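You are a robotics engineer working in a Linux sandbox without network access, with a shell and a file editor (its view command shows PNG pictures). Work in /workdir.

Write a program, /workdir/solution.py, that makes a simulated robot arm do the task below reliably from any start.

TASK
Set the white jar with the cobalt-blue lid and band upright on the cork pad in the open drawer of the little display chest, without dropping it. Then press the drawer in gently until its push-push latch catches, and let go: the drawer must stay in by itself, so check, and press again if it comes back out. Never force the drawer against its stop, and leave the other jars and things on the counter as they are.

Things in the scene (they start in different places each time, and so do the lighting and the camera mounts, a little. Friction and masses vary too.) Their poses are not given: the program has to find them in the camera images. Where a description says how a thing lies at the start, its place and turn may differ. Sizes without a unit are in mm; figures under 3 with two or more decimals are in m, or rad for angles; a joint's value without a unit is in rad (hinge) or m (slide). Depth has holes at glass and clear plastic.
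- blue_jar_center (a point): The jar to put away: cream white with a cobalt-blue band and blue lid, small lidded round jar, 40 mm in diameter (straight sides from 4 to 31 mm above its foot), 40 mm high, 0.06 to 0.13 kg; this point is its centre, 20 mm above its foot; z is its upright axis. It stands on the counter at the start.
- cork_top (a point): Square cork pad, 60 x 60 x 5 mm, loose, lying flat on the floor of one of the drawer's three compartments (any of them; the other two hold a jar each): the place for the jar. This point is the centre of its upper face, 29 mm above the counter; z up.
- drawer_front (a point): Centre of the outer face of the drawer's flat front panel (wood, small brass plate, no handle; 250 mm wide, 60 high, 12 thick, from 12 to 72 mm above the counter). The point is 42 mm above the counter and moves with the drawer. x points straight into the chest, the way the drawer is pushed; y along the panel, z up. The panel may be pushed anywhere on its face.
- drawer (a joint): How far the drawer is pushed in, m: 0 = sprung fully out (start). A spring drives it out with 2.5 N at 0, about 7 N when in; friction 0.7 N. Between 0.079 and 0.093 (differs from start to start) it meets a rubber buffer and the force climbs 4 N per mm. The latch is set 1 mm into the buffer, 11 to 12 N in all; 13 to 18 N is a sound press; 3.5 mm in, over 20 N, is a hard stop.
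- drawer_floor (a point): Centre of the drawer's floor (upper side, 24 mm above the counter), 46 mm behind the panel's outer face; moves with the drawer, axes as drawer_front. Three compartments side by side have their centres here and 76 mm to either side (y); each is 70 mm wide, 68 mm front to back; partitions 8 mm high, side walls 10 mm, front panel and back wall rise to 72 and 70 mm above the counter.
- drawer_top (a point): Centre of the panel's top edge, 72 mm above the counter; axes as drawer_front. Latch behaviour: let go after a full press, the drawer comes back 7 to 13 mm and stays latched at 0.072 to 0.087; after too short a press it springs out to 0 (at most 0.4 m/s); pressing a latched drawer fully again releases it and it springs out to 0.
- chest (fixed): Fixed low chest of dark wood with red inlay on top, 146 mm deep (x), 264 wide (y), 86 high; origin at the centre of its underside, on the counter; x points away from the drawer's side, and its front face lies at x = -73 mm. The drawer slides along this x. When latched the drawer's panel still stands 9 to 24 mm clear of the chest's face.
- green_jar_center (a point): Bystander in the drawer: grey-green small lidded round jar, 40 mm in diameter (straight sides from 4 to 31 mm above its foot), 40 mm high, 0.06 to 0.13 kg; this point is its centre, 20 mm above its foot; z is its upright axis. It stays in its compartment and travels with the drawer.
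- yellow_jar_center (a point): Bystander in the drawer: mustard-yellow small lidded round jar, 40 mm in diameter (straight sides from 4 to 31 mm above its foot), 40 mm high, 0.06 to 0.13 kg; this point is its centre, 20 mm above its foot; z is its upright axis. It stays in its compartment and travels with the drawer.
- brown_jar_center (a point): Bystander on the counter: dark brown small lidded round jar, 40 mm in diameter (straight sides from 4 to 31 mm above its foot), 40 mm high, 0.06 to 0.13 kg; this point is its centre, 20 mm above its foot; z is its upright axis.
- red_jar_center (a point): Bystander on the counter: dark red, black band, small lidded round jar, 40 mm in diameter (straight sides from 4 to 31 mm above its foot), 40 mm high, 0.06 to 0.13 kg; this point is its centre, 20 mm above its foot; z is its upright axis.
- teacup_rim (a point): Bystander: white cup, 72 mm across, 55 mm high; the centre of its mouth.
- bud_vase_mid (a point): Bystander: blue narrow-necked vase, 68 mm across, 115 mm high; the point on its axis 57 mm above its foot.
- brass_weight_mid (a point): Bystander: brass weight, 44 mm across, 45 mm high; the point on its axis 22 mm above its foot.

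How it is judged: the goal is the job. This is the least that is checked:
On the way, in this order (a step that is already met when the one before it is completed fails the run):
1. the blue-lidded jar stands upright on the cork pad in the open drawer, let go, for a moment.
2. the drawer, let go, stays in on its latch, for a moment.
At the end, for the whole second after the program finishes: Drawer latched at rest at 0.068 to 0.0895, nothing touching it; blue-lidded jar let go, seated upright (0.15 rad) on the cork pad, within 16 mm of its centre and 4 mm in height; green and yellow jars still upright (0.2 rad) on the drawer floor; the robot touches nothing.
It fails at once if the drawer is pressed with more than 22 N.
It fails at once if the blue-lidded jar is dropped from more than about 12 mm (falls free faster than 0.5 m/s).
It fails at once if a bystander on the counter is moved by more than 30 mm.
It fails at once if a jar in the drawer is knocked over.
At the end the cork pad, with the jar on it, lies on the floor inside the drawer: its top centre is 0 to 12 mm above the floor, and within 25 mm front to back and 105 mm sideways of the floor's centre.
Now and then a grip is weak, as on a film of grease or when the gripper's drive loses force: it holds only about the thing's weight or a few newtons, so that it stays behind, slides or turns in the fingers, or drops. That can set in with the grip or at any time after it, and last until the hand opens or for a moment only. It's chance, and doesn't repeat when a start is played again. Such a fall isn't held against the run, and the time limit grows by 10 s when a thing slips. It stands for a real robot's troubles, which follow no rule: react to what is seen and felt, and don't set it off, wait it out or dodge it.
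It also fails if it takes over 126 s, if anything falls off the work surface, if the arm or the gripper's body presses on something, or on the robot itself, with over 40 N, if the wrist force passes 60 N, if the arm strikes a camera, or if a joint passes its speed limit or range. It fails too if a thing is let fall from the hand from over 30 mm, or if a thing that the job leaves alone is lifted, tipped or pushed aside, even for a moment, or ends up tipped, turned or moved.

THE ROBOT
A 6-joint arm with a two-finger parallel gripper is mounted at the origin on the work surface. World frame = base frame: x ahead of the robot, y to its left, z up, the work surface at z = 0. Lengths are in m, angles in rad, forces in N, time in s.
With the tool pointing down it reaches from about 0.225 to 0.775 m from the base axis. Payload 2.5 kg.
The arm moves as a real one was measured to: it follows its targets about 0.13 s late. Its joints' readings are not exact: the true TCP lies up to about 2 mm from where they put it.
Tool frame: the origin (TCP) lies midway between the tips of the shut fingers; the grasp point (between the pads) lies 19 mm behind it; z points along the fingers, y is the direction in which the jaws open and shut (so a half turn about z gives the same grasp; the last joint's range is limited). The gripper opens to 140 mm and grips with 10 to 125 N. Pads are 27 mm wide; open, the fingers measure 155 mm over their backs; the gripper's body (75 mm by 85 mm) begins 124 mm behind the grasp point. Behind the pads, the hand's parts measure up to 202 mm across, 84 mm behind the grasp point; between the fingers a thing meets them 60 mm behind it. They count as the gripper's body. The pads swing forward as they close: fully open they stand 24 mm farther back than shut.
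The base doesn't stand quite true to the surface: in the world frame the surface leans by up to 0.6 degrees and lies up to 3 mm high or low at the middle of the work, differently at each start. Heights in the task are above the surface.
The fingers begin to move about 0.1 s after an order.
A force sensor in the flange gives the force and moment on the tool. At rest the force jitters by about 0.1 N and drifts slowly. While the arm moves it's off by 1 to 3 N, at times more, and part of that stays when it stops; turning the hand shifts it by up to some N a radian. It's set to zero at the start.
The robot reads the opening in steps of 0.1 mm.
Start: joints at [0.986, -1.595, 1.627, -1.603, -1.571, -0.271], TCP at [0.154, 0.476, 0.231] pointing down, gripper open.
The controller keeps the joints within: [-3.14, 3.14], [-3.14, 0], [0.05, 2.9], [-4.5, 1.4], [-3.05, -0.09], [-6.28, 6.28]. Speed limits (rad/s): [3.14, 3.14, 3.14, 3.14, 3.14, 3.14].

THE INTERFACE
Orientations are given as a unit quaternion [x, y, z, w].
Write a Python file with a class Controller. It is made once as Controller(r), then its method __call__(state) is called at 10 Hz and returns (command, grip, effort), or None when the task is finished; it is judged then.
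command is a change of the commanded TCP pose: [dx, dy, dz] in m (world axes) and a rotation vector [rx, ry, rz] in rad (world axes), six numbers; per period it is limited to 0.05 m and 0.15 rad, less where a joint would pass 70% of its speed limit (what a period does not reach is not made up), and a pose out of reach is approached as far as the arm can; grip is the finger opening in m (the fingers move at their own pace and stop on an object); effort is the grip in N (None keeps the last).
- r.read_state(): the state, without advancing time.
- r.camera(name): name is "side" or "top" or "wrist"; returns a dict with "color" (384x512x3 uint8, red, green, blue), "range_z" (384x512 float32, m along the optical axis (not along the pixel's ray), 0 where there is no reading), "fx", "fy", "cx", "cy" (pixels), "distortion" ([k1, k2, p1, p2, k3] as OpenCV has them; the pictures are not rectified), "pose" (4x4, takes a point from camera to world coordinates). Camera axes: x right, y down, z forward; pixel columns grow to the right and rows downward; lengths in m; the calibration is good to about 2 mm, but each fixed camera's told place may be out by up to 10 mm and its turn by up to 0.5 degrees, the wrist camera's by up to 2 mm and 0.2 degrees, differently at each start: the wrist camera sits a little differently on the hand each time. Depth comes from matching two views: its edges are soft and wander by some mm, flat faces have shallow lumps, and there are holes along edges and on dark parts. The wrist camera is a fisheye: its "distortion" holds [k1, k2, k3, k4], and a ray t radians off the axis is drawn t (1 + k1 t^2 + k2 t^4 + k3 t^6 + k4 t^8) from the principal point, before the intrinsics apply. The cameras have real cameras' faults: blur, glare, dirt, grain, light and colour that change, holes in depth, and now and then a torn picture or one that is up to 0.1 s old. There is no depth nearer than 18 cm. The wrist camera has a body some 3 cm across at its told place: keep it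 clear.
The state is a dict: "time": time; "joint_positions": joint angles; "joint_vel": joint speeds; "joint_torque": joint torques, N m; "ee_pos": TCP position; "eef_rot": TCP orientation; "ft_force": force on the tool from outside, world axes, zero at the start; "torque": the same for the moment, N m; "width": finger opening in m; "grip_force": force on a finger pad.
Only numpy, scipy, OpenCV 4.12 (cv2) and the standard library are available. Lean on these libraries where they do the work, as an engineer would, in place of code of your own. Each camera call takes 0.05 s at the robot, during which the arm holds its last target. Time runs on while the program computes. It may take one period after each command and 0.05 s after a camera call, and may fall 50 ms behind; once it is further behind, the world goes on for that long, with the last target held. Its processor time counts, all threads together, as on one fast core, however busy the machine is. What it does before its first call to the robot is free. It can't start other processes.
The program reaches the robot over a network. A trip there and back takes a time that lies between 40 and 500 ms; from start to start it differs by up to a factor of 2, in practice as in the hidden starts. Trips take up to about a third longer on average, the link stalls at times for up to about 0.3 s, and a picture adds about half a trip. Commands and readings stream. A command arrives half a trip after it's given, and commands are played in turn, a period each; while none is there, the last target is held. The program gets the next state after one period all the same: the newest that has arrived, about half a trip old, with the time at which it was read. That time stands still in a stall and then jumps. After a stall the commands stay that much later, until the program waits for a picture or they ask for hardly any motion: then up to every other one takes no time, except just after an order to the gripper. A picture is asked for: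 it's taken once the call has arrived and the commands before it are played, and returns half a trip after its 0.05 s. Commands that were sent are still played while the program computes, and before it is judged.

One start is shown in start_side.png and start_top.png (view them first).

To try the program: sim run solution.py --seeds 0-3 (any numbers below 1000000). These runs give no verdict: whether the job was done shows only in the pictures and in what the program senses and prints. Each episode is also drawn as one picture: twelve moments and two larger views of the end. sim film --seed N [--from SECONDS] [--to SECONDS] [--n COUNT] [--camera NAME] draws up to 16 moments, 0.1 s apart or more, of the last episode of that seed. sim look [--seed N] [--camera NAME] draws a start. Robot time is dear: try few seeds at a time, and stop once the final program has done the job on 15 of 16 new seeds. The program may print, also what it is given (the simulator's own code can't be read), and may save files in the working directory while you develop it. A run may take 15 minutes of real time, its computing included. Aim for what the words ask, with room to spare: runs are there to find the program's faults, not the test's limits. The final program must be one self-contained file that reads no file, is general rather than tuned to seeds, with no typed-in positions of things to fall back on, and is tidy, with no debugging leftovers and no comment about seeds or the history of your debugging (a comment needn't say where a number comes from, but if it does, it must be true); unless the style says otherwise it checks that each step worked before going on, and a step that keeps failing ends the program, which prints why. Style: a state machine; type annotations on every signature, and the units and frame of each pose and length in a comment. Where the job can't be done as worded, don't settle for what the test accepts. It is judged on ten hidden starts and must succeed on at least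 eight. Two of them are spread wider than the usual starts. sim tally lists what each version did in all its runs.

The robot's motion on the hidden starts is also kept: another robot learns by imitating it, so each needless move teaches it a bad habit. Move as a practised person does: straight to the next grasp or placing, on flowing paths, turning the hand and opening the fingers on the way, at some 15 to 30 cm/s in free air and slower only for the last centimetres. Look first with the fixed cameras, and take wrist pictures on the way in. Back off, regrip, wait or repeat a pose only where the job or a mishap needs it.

View /workdir/start_side.png

View /workdir/start_top.png

```bash
cd /workdir; ls -la; sim --help; sim run --help; sim look --help; sim film --help; python3 -V; nproc
```

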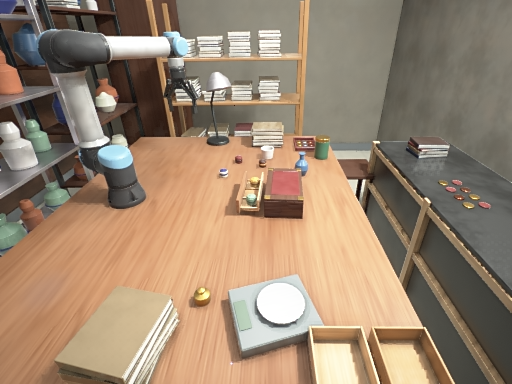

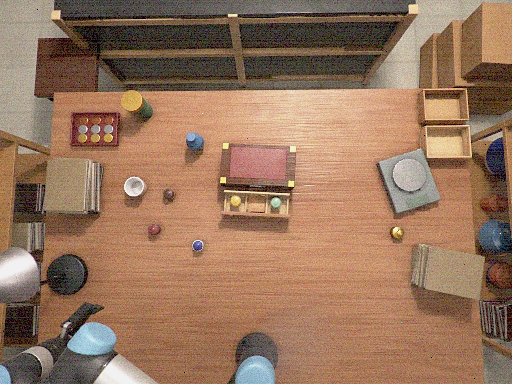

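```text
total 712
drwxr-xr-x  3 agent agent   4096 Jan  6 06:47 .
drwxr-xr-x 23 root  root    4096 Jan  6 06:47 ..
drwxr-xr-x  2 agent agent   4096 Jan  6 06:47 pics
-rw-r--r--  1 agent agent 260268 Jan  1  1970 start_side.png
-rw-r--r--  1 agent agent 454527 Jan  1  1970 start_top.png
usage: sim [-h] {run,look,film,tally} ...

positional arguments:
  {run,look,film,tally}

options:
  -h, --help            show this help message and exit
usage: sim run [-h] [--seeds SEEDS] [--film] program

positional arguments:
  program

options:
  -h, --help     show this help message and exit
  --seeds SEEDS
  --film
usage: sim look [-h] [--seed SEED] [--camera CAMERA]

options:
  -h, --help       show this help message and exit
  --seed SEED
  --camera CAMERA
usage: sim film [-h] [--seed SEED] [--from START] [--to STOP] [--n N]
                [--camera CAMERA]

options:
  -h, --help       show this help message and exit
  --seed SEED
  --from START
  --to STOP
  --n N
  --camera CAMERA
Python 3.13.15
4
```

```bash
cd /workdir; for s in 1 2 3 4 5 6; do sim look --seed $s --camera top; done; sim look --seed 1 --camera wrist; ls pics; sim tally
```

```text
picture: /workdir/pics/look_1.png
picture: /workdir/pics/look_2.png
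picture: /workdir/pics/look_3.png
picture: /workdir/pics/look_4.png
picture: /workdir/pics/look_5.png
picture: /workdir/pics/look_6.png
picture: /workdir/pics/look_7.png
look_1.png
look_2.png
look_3.png
look_4.png
look_5.png
look_6.png
look_7.png
no runs yet
```

```bash
cd /workdir; python3 -c "
import cv2,numpy as np
im=[cv2.imread(f'pics/look_{i}.png') for i in range(1,8)]
print([i.shape for i in im])
cv2.imwrite('m.png',np.vstack([np.hstack(im[:3]),np.hstack(im[3:6])]))"
```

View /workdir/m.png

View /workdir/pics/look_7.png

```text
[(384, 512, 3), (384, 512, 3), (384, 512, 3), (384, 512, 3), (384, 512, 3), (384, 512, 3), (384, 512, 3)]
```

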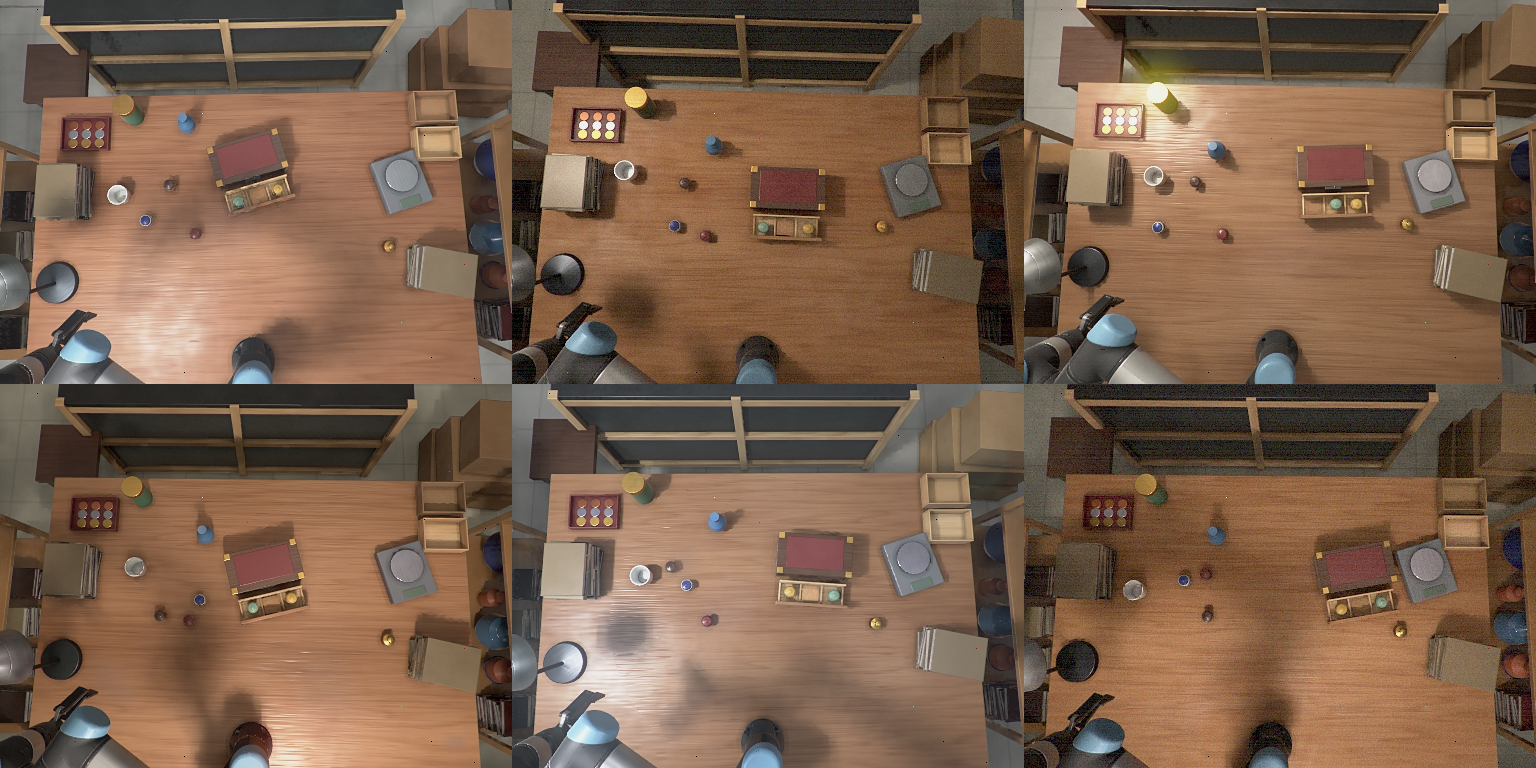

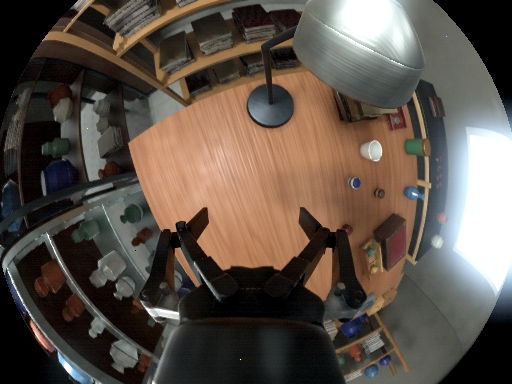

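```bash
cd /workdir; mkdir -p data; cat > cap.py <<'E'
import pickle, time, numpy as np
class Controller:
    def __init__(s, r): s.r=r
    def __call__(s, st):
        d={'state':st}
        for n in ['top','side','wrist']:
            d[n]=s.r.camera(n); print(n, s.r.read_state()['time'])
        pickle.dump(d,open(f'/workdir/data/start_{time.time_ns()}.pkl','wb'))
        print(st)
        for n in ['top','side','wrist']:
            print(n,{k:v for k,v in d[n].items() if k not in('color','range_z')})
        return None
E
sim run cap.py --seeds 1-6 | head -150; ls data
```

```text
seed 1: ran (3.29 s)
  peaks (forces smoothed over 0.04 s; joint_speed as a share of its limit): {'wrist_N': 0.01, 'joint_speed': 0.0}
  printed:
    top 0.425
    side 1.15
    wrist 1.8
    {'time': 0.0, 'joint_positions': array([ 0.985704, -1.5945  ,  1.6272  , -1.603512, -1.5708  , -0.271296]), 'joint_vel': array([-0.00024796,  0.00024722, -0.00072966, -0.00025816,  0.0015468 ,
            0.00095775]), 'joint_torque': array([-2.11473176e-01, -2.24151113e+01, -2.36955709e+01, -2.66298176e+00,
            1.07525863e-02,  2.46535482e-02]), 'ee_pos': array([0.15433453, 0.47559782, 0.23120006]), 'eef_rot': array([ 8.08910316e-01,  5.87932054e-01,  7.98412076e-06, -1.01944307e-06]), 'ft_force': array([0., 0., 0.]), 'torque': array([0.00635175, 0.00423425, 0.00239341]), 'grip_force': 0.0, 'width': 0.14006}
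    top {'fx': 329.74399999999997, 'fy': 329.74399999999997, 'cx': 255.5, 'cy': 191.5, 'distortion': array([-0.,  0.,  0.,  0.,  0.]), 'pose': array([[-0.01994311, -0.99263256,  0.11951099,  0.44056889],
           [-0.99978753,  0.02042309,  0.00279258, -0.0112966 ],
           [-0.00521279, -0.11942991, -0.99282895,  1.22516966],
           [ 0.        ,  0.        ,  0.        ,  1.        ]])}
    side {'fx': 281.73333333333335, 'fy': 281.73333333333335, 'cx': 262.73733333333337, 'cy': 185.8093333333333, 'distortion': array([0., 0., 0., 0., 0.]), 'pose': array([[ 0.99889634, -0.01527903, -0.04441459,  0.63852007],
           [ 0.0317316 , -0.47765965,  0.87797173, -1.02029997],
           [-0.03462961, -0.8784121 , -0.47664765,  0.61270899],
           [ 0.        ,  0.        ,  0.        ,  1.        ]])}
    wrist {'fx': 142.98666666666668, 'fy': 142.98666666666668, 'cx': 254.71066666666667, 'cy': 194.26266666666666, 'distortion': array([ 0.07309, -0.02829,  0.00296, -0.00042]), 'pose': array([[ 9.51219778e-01, -2.98828387e-01, -7.66976498e-02,
             1.80557393e-01],
           [-3.08513249e-01, -9.21929132e-01, -2.34235460e-01,
             5.52653170e-01],
           [-7.13593083e-04,  2.46471643e-01, -9.69149741e-01,
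             4.55476496e-01],
           [ 0.00000000e+00,  0.00000000e+00,  0.00000000e+00,
             1.00000000e+00]])}
seed 2: ran (3.63 s)
  peaks (forces smoothed over 0.04 s; joint_speed as a share of its limit): {'wrist_N': 0.02, 'joint_speed': 0.0}
  printed:
    top 0.5333
    side 1.2833
    wrist 2.0917
    {'time': 0.0, 'joint_positions': array([ 0.985716, -1.5945  ,  1.627212, -1.6035  , -1.570812, -0.271284]), 'joint_vel': array([-0.000521  , -0.00068087,  0.00129125, -0.00012124,  0.00079036,
           -0.00108438]), 'joint_torque': array([ 7.32861896e-02, -2.29456845e+01, -2.36797720e+01, -2.64481044e+00,
           -8.08938922e-03, -1.91065542e-02]), 'ee_pos': array([0.15432762, 0.47559038, 0.23119296]), 'eef_rot': array([ 8.08910316e-01,  5.87932054e-01, -1.16037459e-06,  8.79771270e-06]), 'ft_force': array([0., 0., 0.]), 'torque': array([-9.75064967e-05,  9.22769820e-04,  6.95854679e-04]), 'grip_force': 0.0, 'width': 0.14006}
    top {'fx': 329.74399999999997, 'fy': 329.74399999999997, 'cx': 255.5, 'cy': 191.5, 'distortion': array([-0.,  0.,  0.,  0.,  0.]), 'pose': array([[ 0.01383404, -0.99185959,  0.12658264,  0.44319118],
           [-0.99972985, -0.01608507, -0.01677816, -0.00548364],
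           [ 0.01867767, -0.12631633, -0.99181416,  1.23316342],
           [ 0.        ,  0.        ,  0.        ,  1.        ]])}
    side {'fx': 281.73333333333335, 'fy': 281.73333333333335, 'cx': 262.73733333333337, 'cy': 185.8093333333333, 'distortion': array([0., 0., 0., 0., 0.]), 'pose': array([[ 0.99905303,  0.03439466, -0.02664682,  0.62971734],
           [ 0.04009757, -0.49011174,  0.87073685, -1.01862026],
           [ 0.01688878, -0.87098076, -0.49102676,  0.627782  ],
           [ 0.        ,  0.        ,  0.        ,  1.        ]])}
    wrist {'fx': 142.98666666666668, 'fy': 142.98666666666668, 'cx': 254.71066666666667, 'cy': 194.26266666666666, 'distortion': array([ 0.07309, -0.02829,  0.00296, -0.00042]), 'pose': array([[ 9.51219925e-01, -2.98827942e-01, -7.66975635e-02,
             1.80560601e-01],
           [-3.08512797e-01, -9.21929242e-01, -2.34235622e-01,
             5.52652800e-01],
           [-7.13577795e-04,  2.46471770e-01, -9.69149708e-01,
             4.55477051e-01],
           [ 0.00000000e+00,  0.00000000e+00,  0.00000000e+00,
             1.00000000e+00]])}
seed 3: ran (3.76 s)
  peaks (forces smoothed over 0.04 s; joint_speed as a share of its limit): {'wrist_N': 0.02, 'joint_speed': 0.0}
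  printed:
    top 0.5417
    side 1.3583
    wrist 2.175
    {'time': 0.0, 'joint_positions': array([ 0.985704, -1.5945  ,  1.6272  , -1.6035  , -1.570788, -0.271296]), 'joint_vel': array([-0.00061665,  0.00050224, -0.00025505,  0.00132309, -0.00079955,
           -0.00032666]), 'joint_torque': array([ 2.74101961e-01, -2.30336890e+01, -2.36824271e+01, -2.61284270e+00,
            2.17420648e-02, -3.77041577e-03]), 'ee_pos': array([0.15432881, 0.47559666, 0.23119886]), 'eef_rot': array([ 8.08910316e-01,  5.87932054e-01,  2.64915469e-07, -4.54277526e-06]), 'ft_force': array([0., 0., 0.]), 'torque': array([-0.00500038,  0.0007832 ,  0.00381191]), 'grip_force': 0.0, 'width': 0.14006}
    top {'fx': 329.74399999999997, 'fy': 329.74399999999997, 'cx': 255.5, 'cy': 191.5, 'distortion': array([-0.,  0.,  0.,  0.,  0.]), 'pose': array([[ 0.02355337, -0.99442802,  0.10275285,  0.44569628],
           [-0.99968759, -0.0225679 ,  0.0107429 , -0.01702149],
           [-0.00836412, -0.10297378, -0.9946489 ,  1.23035019],
           [ 0.        ,  0.        ,  0.        ,  1.        ]])}
    side {'fx': 281.73333333333335, 'fy': 281.73333333333335, 'cx': 262.73733333333337, 'cy': 185.8093333333333, 'distortion': array([0., 0., 0., 0., 0.]), 'pose': array([[ 0.99891112,  0.03725746, -0.02807935,  0.60729088],
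           [ 0.04227001, -0.46806112,  0.88268456, -1.00858028],
           [ 0.01974373, -0.88291034, -0.46912633,  0.59555937],
           [ 0.        ,  0.        ,  0.        ,  1.        ]])}
    wrist {'fx': 142.98666666666668, 'fy': 142.98666666666668, 'cx': 254.71066666666667, 'cy': 194.26266666666666, 'distortion': array([ 0.07309, -0.02829,  0.00296, -0.00042]), 'pose': array([[ 9.51219839e-01, -2.98828171e-01, -7.66977269e-02,
             1.80557874e-01],
           [-3.08513060e-01, -9.21929142e-01, -2.34235672e-01,
             5.52653055e-01],
           [-7.13652156e-04,  2.46471868e-01, -9.69149683e-01,
             4.55476384e-01],
           [ 0.00000000e+00,  0.00000000e+00,  0.00000000e+00,
             1.00000000e+00]])}
seed 4: ran (3.78 s)
  peaks (forces smoothed over 0.04 s; joint_speed as a share of its limit): {'wrist_N': 0.02, 'joint_speed': 0.0}
  printed:
    top 0.575
    side 1.35
    wrist 2.2083
    {'time': 0.0, 'joint_positions': array([ 0.985704, -1.5945  ,  1.6272  , -1.603488, -1.5708  , -0.271296]), 'joint_vel': array([-0.00022619,  0.00027727, -0.00029261, -0.00048739, -0.00055318,
            0.00035571]), 'joint_torque': array([-1.56615782e-01, -2.24736568e+01, -2.37150116e+01, -2.65615301e+00,
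           -3.49249696e-02, -1.45027576e-02]), 'ee_pos': array([0.15432997, 0.47559094, 0.23119766]), 'eef_rot': array([ 8.08910316e-01,  5.87932054e-01, -3.25841672e-06,  3.17643003e-06]), 'ft_force': array([0., 0., 0.]), 'torque': array([ 0.00088703, -0.00165904,  0.00776348]), 'grip_force': 0.0, 'width': 0.14006}
    top {'fx': 329.74399999999997, 'fy': 329.74399999999997, 'cx': 255.5, 'cy': 191.5, 'distortion': array([-0.,  0.,  0.,  0.,  0.]), 'pose': array([[ 0.00922739, -0.99220989,  0.12423522,  0.43951686],
           [-0.99987052, -0.00751716,  0.01422782, -0.02348511],
           [-0.01318308, -0.12435042, -0.99215079,  1.22959927],
           [ 0.        ,  0.        ,  0.        ,  1.        ]])}
    side {'fx': 281.73333333333335, 'fy': 281.73333333333335, 'cx': 262.73733333333337, 'cy': 185.8093333333333, 'distortion': array([0., 0., 0., 0., 0.]), 'pose': array([[ 0.99597258,  0.03666929, -0.08181679,  0.65260135],
           [ 0.08942856, -0.47159266,  0.87727014, -1.04804333],
           [-0.00641532, -0.88105376, -0.47297264,  0.6318016 ],
           [ 0.        ,  0.        ,  0.        ,  1.        ]])}
    wrist {'fx': 142.98666666666668, 'fy': 142.98666666666668, 'cx': 254.71066666666667, 'cy': 194.26266666666666, 'distortion': array([ 0.07309, -0.02829,  0.00296, -0.00042]), 'pose': array([[ 9.51219891e-01, -2.98828028e-01, -7.66976461e-02,
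             1.80556550e-01],
           [-3.08512901e-01, -9.21929226e-01, -2.34235549e-01,
             5.52653282e-01],
           [-7.13654249e-04,  2.46471727e-01, -9.69149719e-01,
             4.55476279e-01],
           [ 0.00000000e+00,  0.00000000e+00,  0.00000000e+00,
             1.00000000e+00]])}
seed 5: ran (3.43 s)
  peaks (forces smoothed over 0.04 s; joint_speed as a share of its limit): {'wrist_N': 0.03, 'joint_speed': 0.0}
  printed:
    top 0.4833
    side 1.175
    wrist 1.9083
    {'time': 0.0, 'joint_positions': array([ 0.985704, -1.5945  ,  1.6272  , -1.603512, -1.570788, -0.271308]), 'joint_vel': array([ 0.00055387,  0.00152612, -0.00085607, -0.00119941,  0.00063007,
           -0.0002928 ]), 'joint_torque': array([ 1.76441527e-02, -2.30282461e+01, -2.37112391e+01, -2.62133349e+00,
           -4.39537739e-02,  1.24117769e-02]), 'ee_pos': array([0.15433109, 0.4756001 , 0.23120006]), 'eef_rot': array([ 8.08906788e-01,  5.87936908e-01,  5.88622405e-06, -6.64067649e-06]), 'ft_force': array([0., 0., 0.]), 'torque': array([-0.0074715 , -0.00262781, -0.00063742]), 'grip_force': 0.0, 'width': 0.14006}
    top {'fx': 329.74399999999997, 'fy': 329.74399999999997, 'cx': 255.5, 'cy': 191.5, 'distortion': array([-0.,  0.,  0.,  0.,  0.]), 'pose': array([[-0.01883355, -0.99326968,  0.11428317,  0.44267885],
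           [-0.99978624,  0.01773414, -0.01062925, -0.01186381],
           [ 0.008531  , -0.11445893, -0.99339135,  1.2138391 ],
           [ 0.        ,  0.        ,  0.        ,  1.        ]])}
    side {'fx': 281.73333333333335, 'fy': 281.73333333333335, 'cx': 262.73733333333337, 'cy': 185.8093333333333, 'distortion': array([0., 0., 0., 0., 0.]), 'pose': array([[ 0.99931739, -0.00545426, -0.03653763,  0.61438444],
           [ 0.03008442, -0.45385097,  0.89056961, -1.02962692],
           [-0.02144003, -0.89106091, -0.45337708,  0.61086641],
           [ 0.        ,  0.        ,  0.        ,  1.        ]])}
    wrist {'fx': 142.98666666666668, 'fy': 142.98666666666668, 'cx': 254.71066666666667, 'cy': 194.26266666666666, 'distortion': array([ 0.07309, -0.02829,  0.00296, -0.00042]), 'pose': array([[ 9.51219886e-01, -2.98828055e-01, -7.66976069e-02,
             1.80560310e-01],
           [-3.08512917e-01, -9.21929173e-01, -2.34235736e-01,
             5.52652905e-01],
           [-7.13551900e-04,  2.46471893e-01, -9.69149677e-01,
             4.55477229e-01],
           [ 0.00000000e+00,  0.00000000e+00,  0.00000000e+00,
             1.00000000e+00]])}
seed 6: ran (3.12 s)
  peaks (forces smoothed over 0.04 s; joint_speed as a share of its limit): {'wrist_N': 0.03, 'joint_speed': 0.0}
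  printed:
    top 0.4167
    side 0.95
    wrist 1.6333
    {'time': 0.0, 'joint_positions': array([ 0.985692, -1.594512,  1.6272  , -1.6035  , -1.570812, -0.271284]), 'joint_vel': array([-0.00082126,  0.00100551,  0.00014894, -0.00067621, -0.00040821,
            0.00018015]), 'joint_torque': array([-1.93769707e-01, -2.25715064e+01, -2.37053356e+01, -2.62727508e+00,
            8.80511850e-03,  1.19089590e-02]), 'ee_pos': array([0.15434094, 0.47558956, 0.23120464]), 'eef_rot': array([8.08917371e-01, 5.87922347e-01, 1.00820573e-05, 4.60182566e-06]), 'ft_force': array([0., 0., 0.]), 'torque': array([ 0.00092412, -0.00500005,  0.00344772]), 'grip_force': 0.0, 'width': 0.14006}
    top {'fx': 329.74399999999997, 'fy': 329.74399999999997, 'cx': 255.5, 'cy': 191.5, 'distortion': array([-0.,  0.,  0.,  0.,  0.]), 'pose': array([[ 0.01428736, -0.99521204,  0.09668953,  0.4765594 ],
           [-0.99989291, -0.01452683, -0.00177319, -0.02855458],
           [ 0.00316929, -0.09665385, -0.99531301,  1.22301511],
           [ 0.        ,  0.        ,  0.        ,  1.        ]])}
    side {'fx': 281.73333333333335, 'fy': 281.73333333333335, 'cx': 262.73733333333337, 'cy': 185.8093333333333, 'distortion': array([0., 0., 0., 0., 0.]), 'pose': array([[ 0.99700072,  0.05456453, -0.05488421,  0.6366617 ],
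           [ 0.07372758, -0.45399746,  0.88794738, -1.03130287],
           [ 0.02353314, -0.88933066, -0.45665871,  0.61452465],
           [ 0.        ,  0.        ,  0.        ,  1.        ]])}
    wrist {'fx': 142.98666666666668, 'fy': 142.98666666666668, 'cx': 254.71066666666667, 'cy': 194.26266666666666, 'distortion': array([ 0.07309, -0.02829,  0.00296, -0.00042]), 'pose': array([[ 9.51219843e-01, -2.98828159e-01, -7.66977325e-02,
             1.80557339e-01],
           [-3.08513049e-01, -9.21929183e-01, -2.34235521e-01,
             5.52653111e-01],
           [-7.13708455e-04,  2.46471726e-01, -9.69149719e-01,
             4.55476252e-01],
           [ 0.00000000e+00,  0.00000000e+00,  0.00000000e+00,
             1.00000000e+00]])}
start_1799218098525707828.pkl
start_1799218098566135697.pkl
start_1799218098606660806.pkl
start_1799218098969431196.pkl
start_1799218101627922167.pkl
start_1799218101802135052.pkl
```

```bash
cd /workdir; cat > viz.py <<'E'
import pickle,glob,numpy as np,cv2
def rays(c,fish):
    u,v=np.meshgrid(np.arange(512.),np.arange(384.))
    x=(u-c['cx'])/c['fx'];y=(v-c['cy'])/c['fy']
    if not fish: return np.dstack([x,y,np.ones_like(x)])
    k=c['distortion'];t=np.linspace(0,1.55,2000);rd=t*(1+k[0]*t**2+k[1]*t**4+k[2]*t**6+k[3]*t**8)
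    r=np.hypot(x,y);th=np.interp(r,rd,t);s=np.tan(th)/np.maximum(r,1e-9)
    return np.dstack([x*s,y*s,np.ones_like(x)])
def cloud(c,fish=False):
    p=rays(c,fish)*c['range_z'][...,None]
    return p@c['pose'][:3,:3].T+c['pose'][:3,3]
def hm(P,c,lo=-.01,hi=.12):
    h=np.clip((P[...,2]-lo)/(hi-lo)*255,0,255).astype(np.uint8)
    o=cv2.applyColorMap(h,cv2.COLORMAP_TURBO);o[c['range_z']==0]=0;return o
E
python3 -c "
from viz import *
rows=[]
for f in sorted(glob.glob('data/start*'))[:6]:
    d=pickle.load(open(f,'rb'));c=d['top'];P=cloud(c);print(f,c['pose'][:3,3])
    a=c['color'][100:270,90:430,::-1];b=hm(P,c)[100:270,90:430]
    rows.append(cv2.resize(np.hstack([a,b]),None,fx=2.6,fy=2.6,interpolation=cv2.INTER_NEAREST))
cv2.imwrite('m.png',np.vstack(rows[:3]));cv2.imwrite('m2.png',np.vstack(rows[3:]))
c=d['wrist'];P=cloud(c,1);c2=d['side']
cv2.imwrite('m3.png',cv2.resize(np.vstack([np.hstack([c['color'][...,::-1],hm(P,c,hi=.4)]),np.hstack([c2['color'][...,::-1],hm(cloud(c2),c2,hi=.4)])]),None,fx=1.6,fy=1.6))
from scipy.spatial.transform import Rotation as R
T=np.eye(4);T[:3,:3]=R.from_quat(d['state']['eef_rot']).as_matrix();T[:3,3]=d['state']['ee_pos']
print(T.round(3));print((np.linalg.inv(T)@c['pose']).round(4))
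"
```

View /workdir/m.png

View /workdir/m3.png

```text
data/start_1799218098525707828.pkl [ 0.44569628 -0.01702149  1.23035019]
data/start_1799218098566135697.pkl [ 0.44319118 -0.00548364  1.23316342]
data/start_1799218098606660806.pkl [ 0.44056889 -0.0112966   1.22516966]
data/start_1799218098969431196.pkl [ 0.43951686 -0.02348511  1.22959927]
data/start_1799218101627922167.pkl [ 0.44267885 -0.01186381  1.2138391 ]
data/start_1799218101802135052.pkl [ 0.4765594  -0.02855458  1.22301511]
[[ 0.309  0.951  0.     0.154]
 [ 0.951 -0.309  0.     0.476]
 [ 0.     0.    -1.     0.231]
 [ 0.     0.     0.     1.   ]]
[[ 2.000e-04 -9.691e-01 -2.465e-01  8.140e-02]
 [ 1.000e+00  4.000e-04 -7.000e-04  1.200e-03]
 [ 7.000e-04 -2.465e-01  9.691e-01 -2.243e-01]
 [ 0.000e+00  0.000e+00  0.000e+00  1.000e+00]]
```

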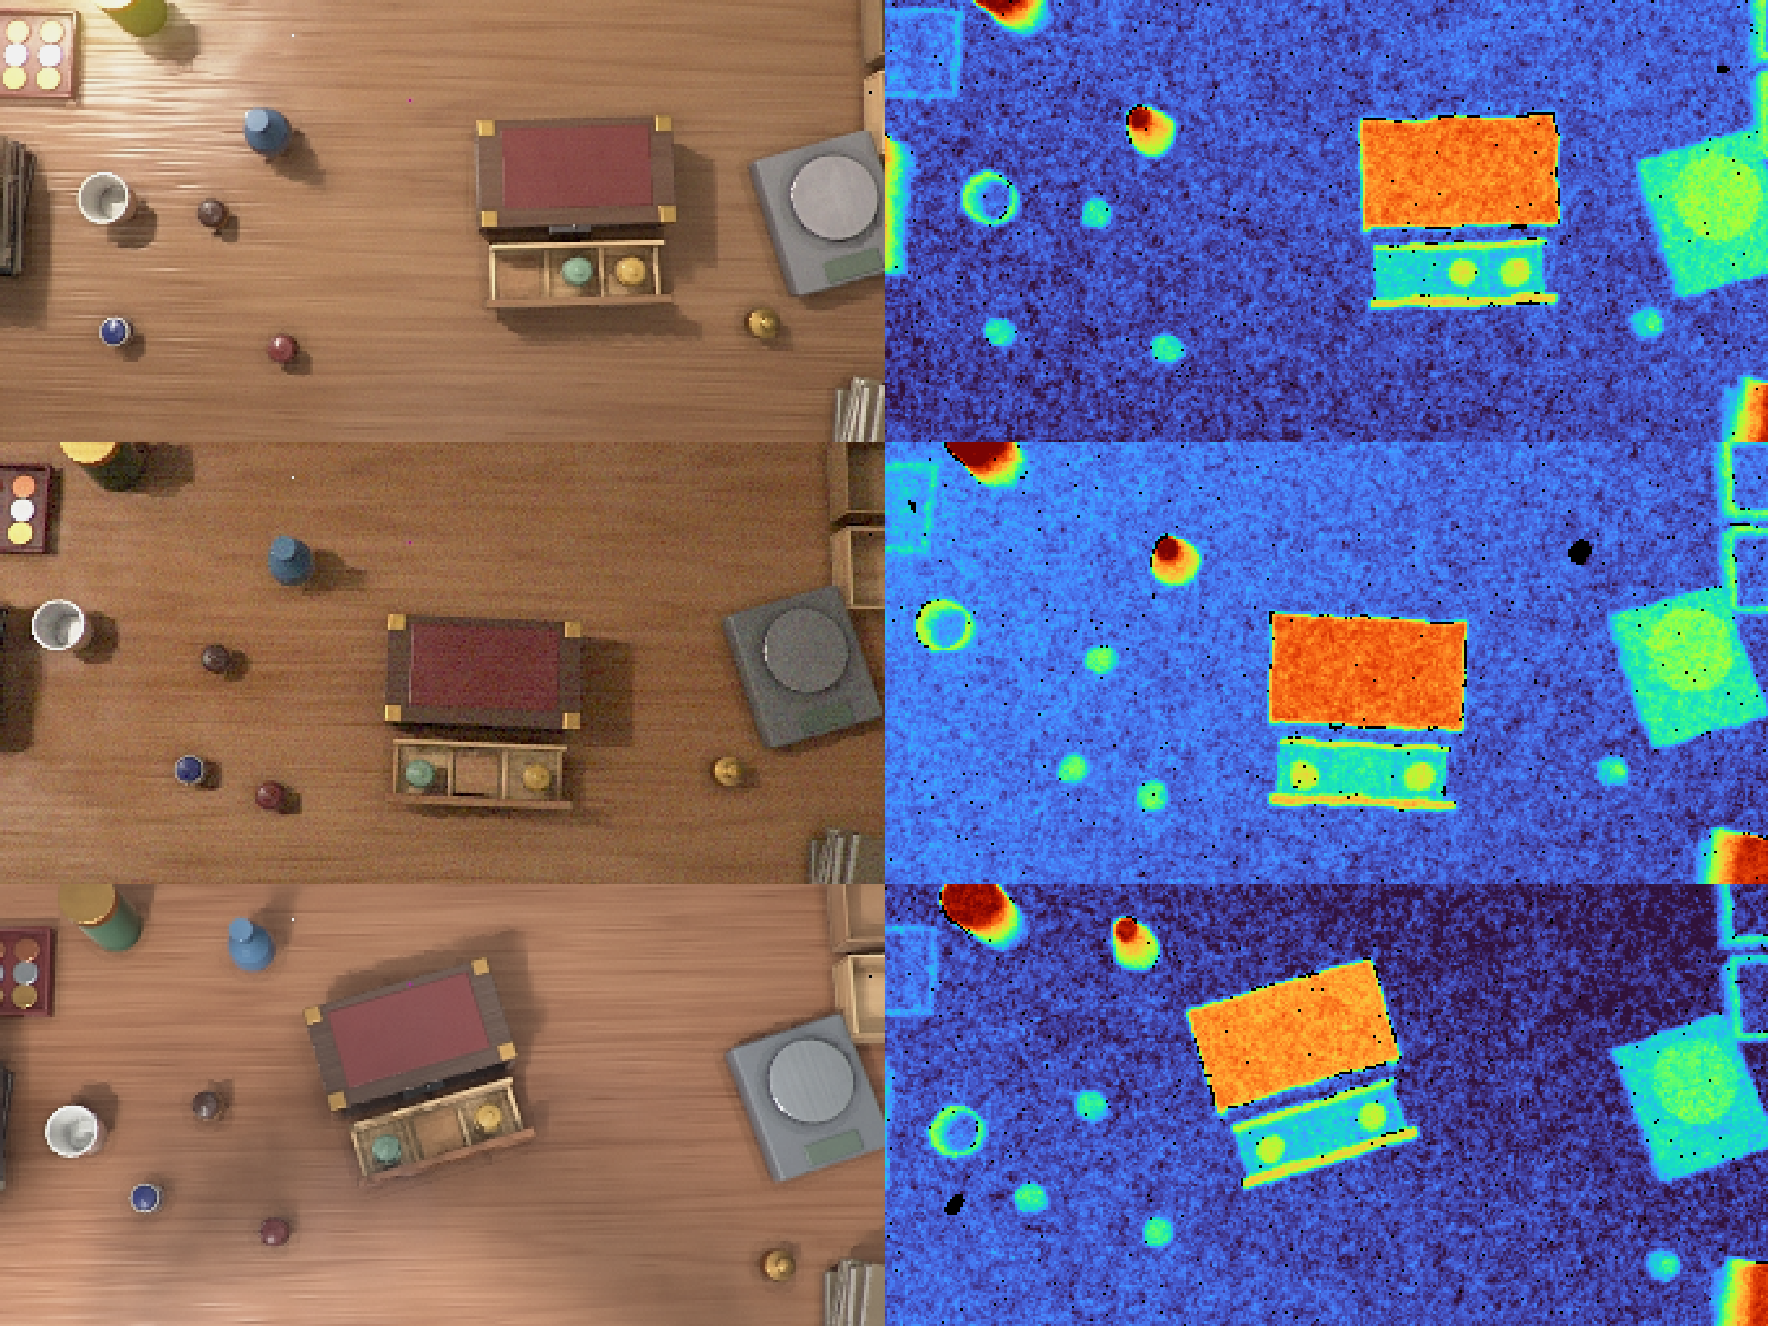

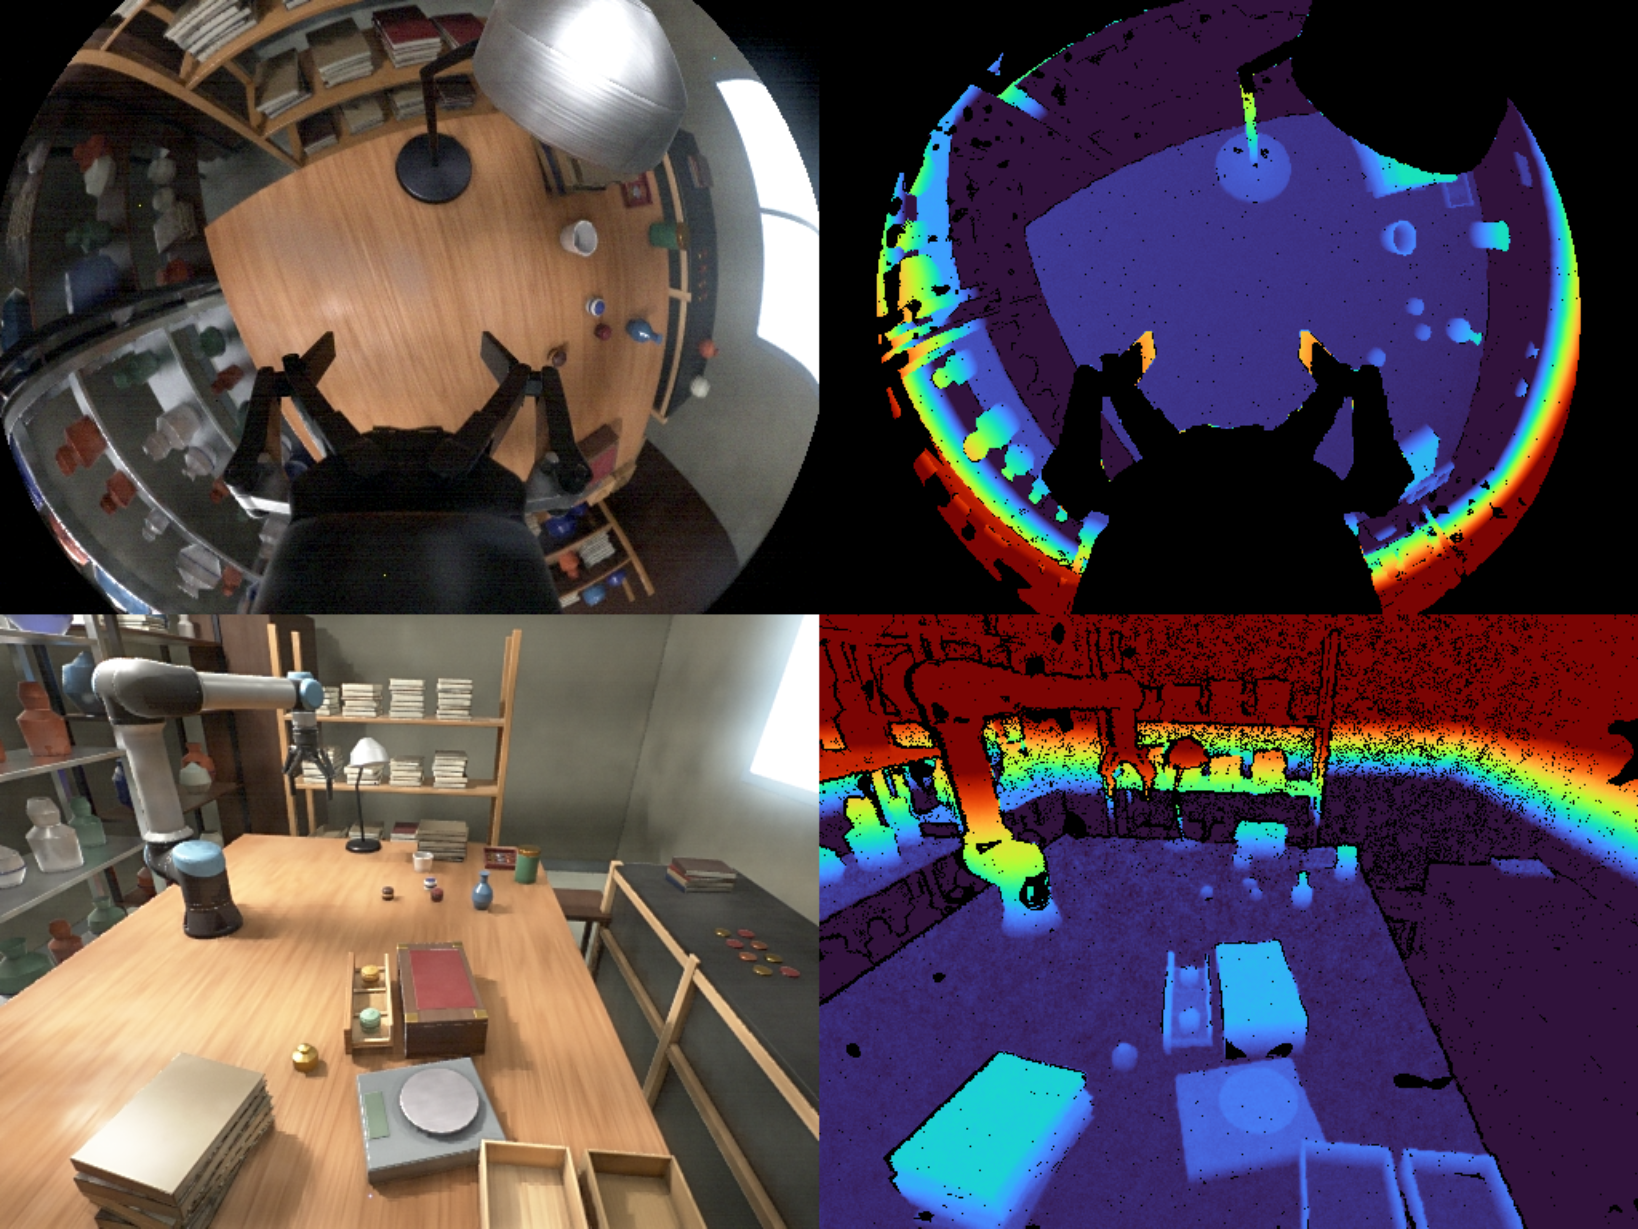

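```bash
cd /workdir; python3 -c "
from viz import *
for f in sorted(glob.glob('data/start*')):
    d=pickle.load(open(f,'rb'))
    for n in ['top','side']:
        c=d[n];P=cloud(c)[c['range_z']>0]
        m=(P[:,0]>.23)&(P[:,0]<.6)&(P[:,1]>.45)&(P[:,1]<.8)&(P[:,2]>.2)&(P[:,2]<.6)
        if n=='side': m&=P[:,1]>.54
        print(n,m.sum(),np.percentile(P[m],[1,99],axis=0).round(3).tolist())
    c=d['top'];P=cloud(c)[c['range_z']>0]
    m=(P[:,2]>.078)&(P[:,2]<.105)&(abs(P[:,1]+.08)<.36)&(P[:,0]>.45)&(P[:,0]<.8)&(P[:,1]<.17)
    print(cv2.minAreaRect((P[m,:2]*1000).astype(np.float32)))
"
python3 -c "import matplotlib; print(matplotlib.__version__)"
```

```text
top 1730 [[0.237, 0.455, 0.316], [0.392, 0.652, 0.41]]
side 344 [[0.261, 0.573, 0.221], [0.393, 0.774, 0.401]]
((649.0335693359375, -199.00213623046875), (174.13050842285156, 265.4759521484375), 2.744351387023926)
top 1140 [[0.232, 0.451, 0.3], [0.401, 0.623, 0.408]]
side 341 [[0.254, 0.569, 0.221], [0.392, 0.769, 0.422]]
((627.7153930664062, -17.464828491210938), (443.83416748046875, 199.70440673828125), 74.3863754272461)
top 1404 [[0.233, 0.453, 0.326], [0.39, 0.649, 0.408]]
side 340 [[0.264, 0.568, 0.233], [0.397, 0.763, 0.417]]
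((701.5872192382812, 20.202865600585938), (140.19650268554688, 257.1076354980469), 15.374163627624512)
top 1553 [[0.233, 0.454, 0.321], [0.396, 0.656, 0.405]]
side 306 [[0.248, 0.561, 0.225], [0.384, 0.743, 0.427]]
((663.0765991210938, -3.9530792236328125), (245.1825714111328, 297.6783447265625), 13.792440414428711)
top 1212 [[0.232, 0.452, 0.315], [0.397, 0.627, 0.398]]
side 300 [[0.251, 0.555, 0.228], [0.38, 0.739, 0.43]]
((669.0093383789062, -68.96511840820312), (513.05810546875, 162.31680297851562), 78.54586029052734)
top 941 [[0.242, 0.457, 0.312], [0.387, 0.629, 0.398]]
side 306 [[0.261, 0.577, 0.28], [0.394, 0.774, 0.42]]
((571.5841674804688, -305.82293701171875), (250.60691833496094, 268.3189392089844), 10.338995933532715)
Traceback (most recent call last):
  File "<string>", line 1, in <module>
    import matplotlib; print(matplotlib.__version__)
    ^^^^^^^^^^^^^^^^^
ModuleNotFoundError: No module named 'matplotlib'
```

```bash
cd /workdir; cat > explore.py <<'E'
import pickle, time, numpy as np, cv2, sys
sys.path.insert(0,'/workdir')
from scipy.spatial.transform import Rotation as R, Slerp
from scipy import ndimage as ndi
from viz import cloud
def down(y): return R.from_euler('z',y)*R.from_euler('x',np.pi)
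class Controller:
    def __init__(s, r): s.r=r; s.g=None; s.log=[]; s.pics=[]; s.w=.14
    def pic(s,n):
        c=s.r.camera(n); s.pics.append((n,c,s.r.read_state())); return c
    def move(s,p,rot,v=.22):
        p0,r0=s.p.copy(),s.R; n=int(max(np.linalg.norm(p-p0)/v*1.5,(rot*r0.inv()).magnitude()/.8*1.5)*10)+4
        sl=Slerp([0,1],R.concatenate([r0,rot]))
        for i in range(1,n+1):
            t=i/n;t=t*t*(3-2*t);q=p0+(p-p0)*t;rr=sl(t)
            c=np.r_[q-s.p,(rr*s.R.inv()).as_rotvec()];s.p,s.R=q,rr;yield c
    def run(s):
        c=s.pic('top');P=cloud(c);ok=c['range_z']>0
        m=ok&(P[...,0]>.2)&(P[...,0]<.85)&(abs(P[...,1])<.5)
        t=m&(abs(P[...,2])<.02);A=np.c_[P[t][:,:2],np.ones(t.sum())];k=np.linalg.lstsq(A,P[t][:,2],rcond=None)[0]
        h=P[...,2]-P[...,:2]@k[:2]-k[2];col=c['color'].astype(float)
        L,n=ndi.label(m&(h>.02));best=-1e9
        for i in range(1,n+1):
            b=L==i
            if 40<b.sum()<200 and h[b].max()<.06:
                sc=(col[b][:,2]-col[b][:,0]).mean()
                if sc>best:best=sc;jar=P[b].mean(0)
        L,n=ndi.label(m&(h>.078)&(h<.1));b=L==np.argmax(np.bincount(L[L>0]))
        (x,y),(a,bb),ang=cv2.minAreaRect((P[b][:,:2]).astype(np.float32));yaw=np.radians(ang+(90 if a>bb else 0));yaw=(yaw+np.pi/2)%np.pi-np.pi/2
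        print(jar,x,y,a,bb,yaw,k)
        ex=np.array([np.cos(yaw),np.sin(yaw),0]);C=np.array([x,y,0])
        s.w=.07
        yield from s.move(np.r_[jar[:2],.075],down(.3));yield np.zeros(6)
        s.pic('wrist')
        yield from s.move(np.r_[jar[:2],.12],down(.3));s.w=.04
        yield from s.move(C-.135*ex+[0,0,.11],down(yaw));yield np.zeros(6)
        s.pic('wrist');s.w=0
        yield from s.move(C-.225*ex+[0,0,.10],down(yaw))
        yield from s.move(C-.225*ex+[0,0,.04],down(yaw));yield np.zeros(6)
        s.pic('wrist')
        for i in range(5): yield np.zeros(6)
        for i in range(int(.05/.0005)*0): yield np.zeros(6)
        pickle.dump((s.pics,s.log),open(f'/workdir/data/ex_{time.time_ns()}.pkl','wb'))
    def __call__(s, st):
        if s.g is None: s.p=st['ee_pos'].copy();s.R=R.from_quat(st['eef_rot']);s.g=s.run()
        c=next(s.g,None)
        s.log.append((st,s.p.copy(),s.w))
        return None if c is None else (c,s.w,20)
E
sim run explore.py --seeds 1-3
```

```text
seed 1: ran (13.63 s)
  peaks (forces smoothed over 0.04 s; joint_speed as a share of its limit): {'wrist_N': 0.72, 'joint_speed': 0.11}
  printed:
    [0.48895286 0.39040534 0.0352116 ] 0.7026158571243286 0.020162776112556458 0.14145667850971222 0.25828030705451965 0.2640741767785111 [-0.00985959  0.0069309   0.00512395]
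seed 2: ran (14.24 s)
  peaks (forces smoothed over 0.04 s; joint_speed as a share of its limit): {'wrist_N': 0.55, 'joint_speed': 0.13}
  printed:
    [0.46887454 0.30704849 0.04155849] 0.6043639779090881 -0.09583890438079834 0.26153701543807983 0.14484341442584991 -0.02547140477189913 [0.00551367 0.00801698 0.00322612]
seed 3: ran (15.58 s)
  peaks (forces smoothed over 0.04 s; joint_speed as a share of its limit): {'wrist_N': 0.56, 'joint_speed': 0.13}
  printed:
    [0.42963164 0.43402646 0.0312119 ] 0.6615275144577026 -0.19952650368213654 0.14662812650203705 0.26284563541412354 0.05246031202243939 [ 0.00928377 -0.00278357 -0.00392909]
seed 1 drawn, picture: /workdir/pics/film_9_1.png
seed 2 drawn, picture: /workdir/pics/film_9_2.png
seed 3 drawn, picture: /workdir/pics/film_9_3.png
3 run
```

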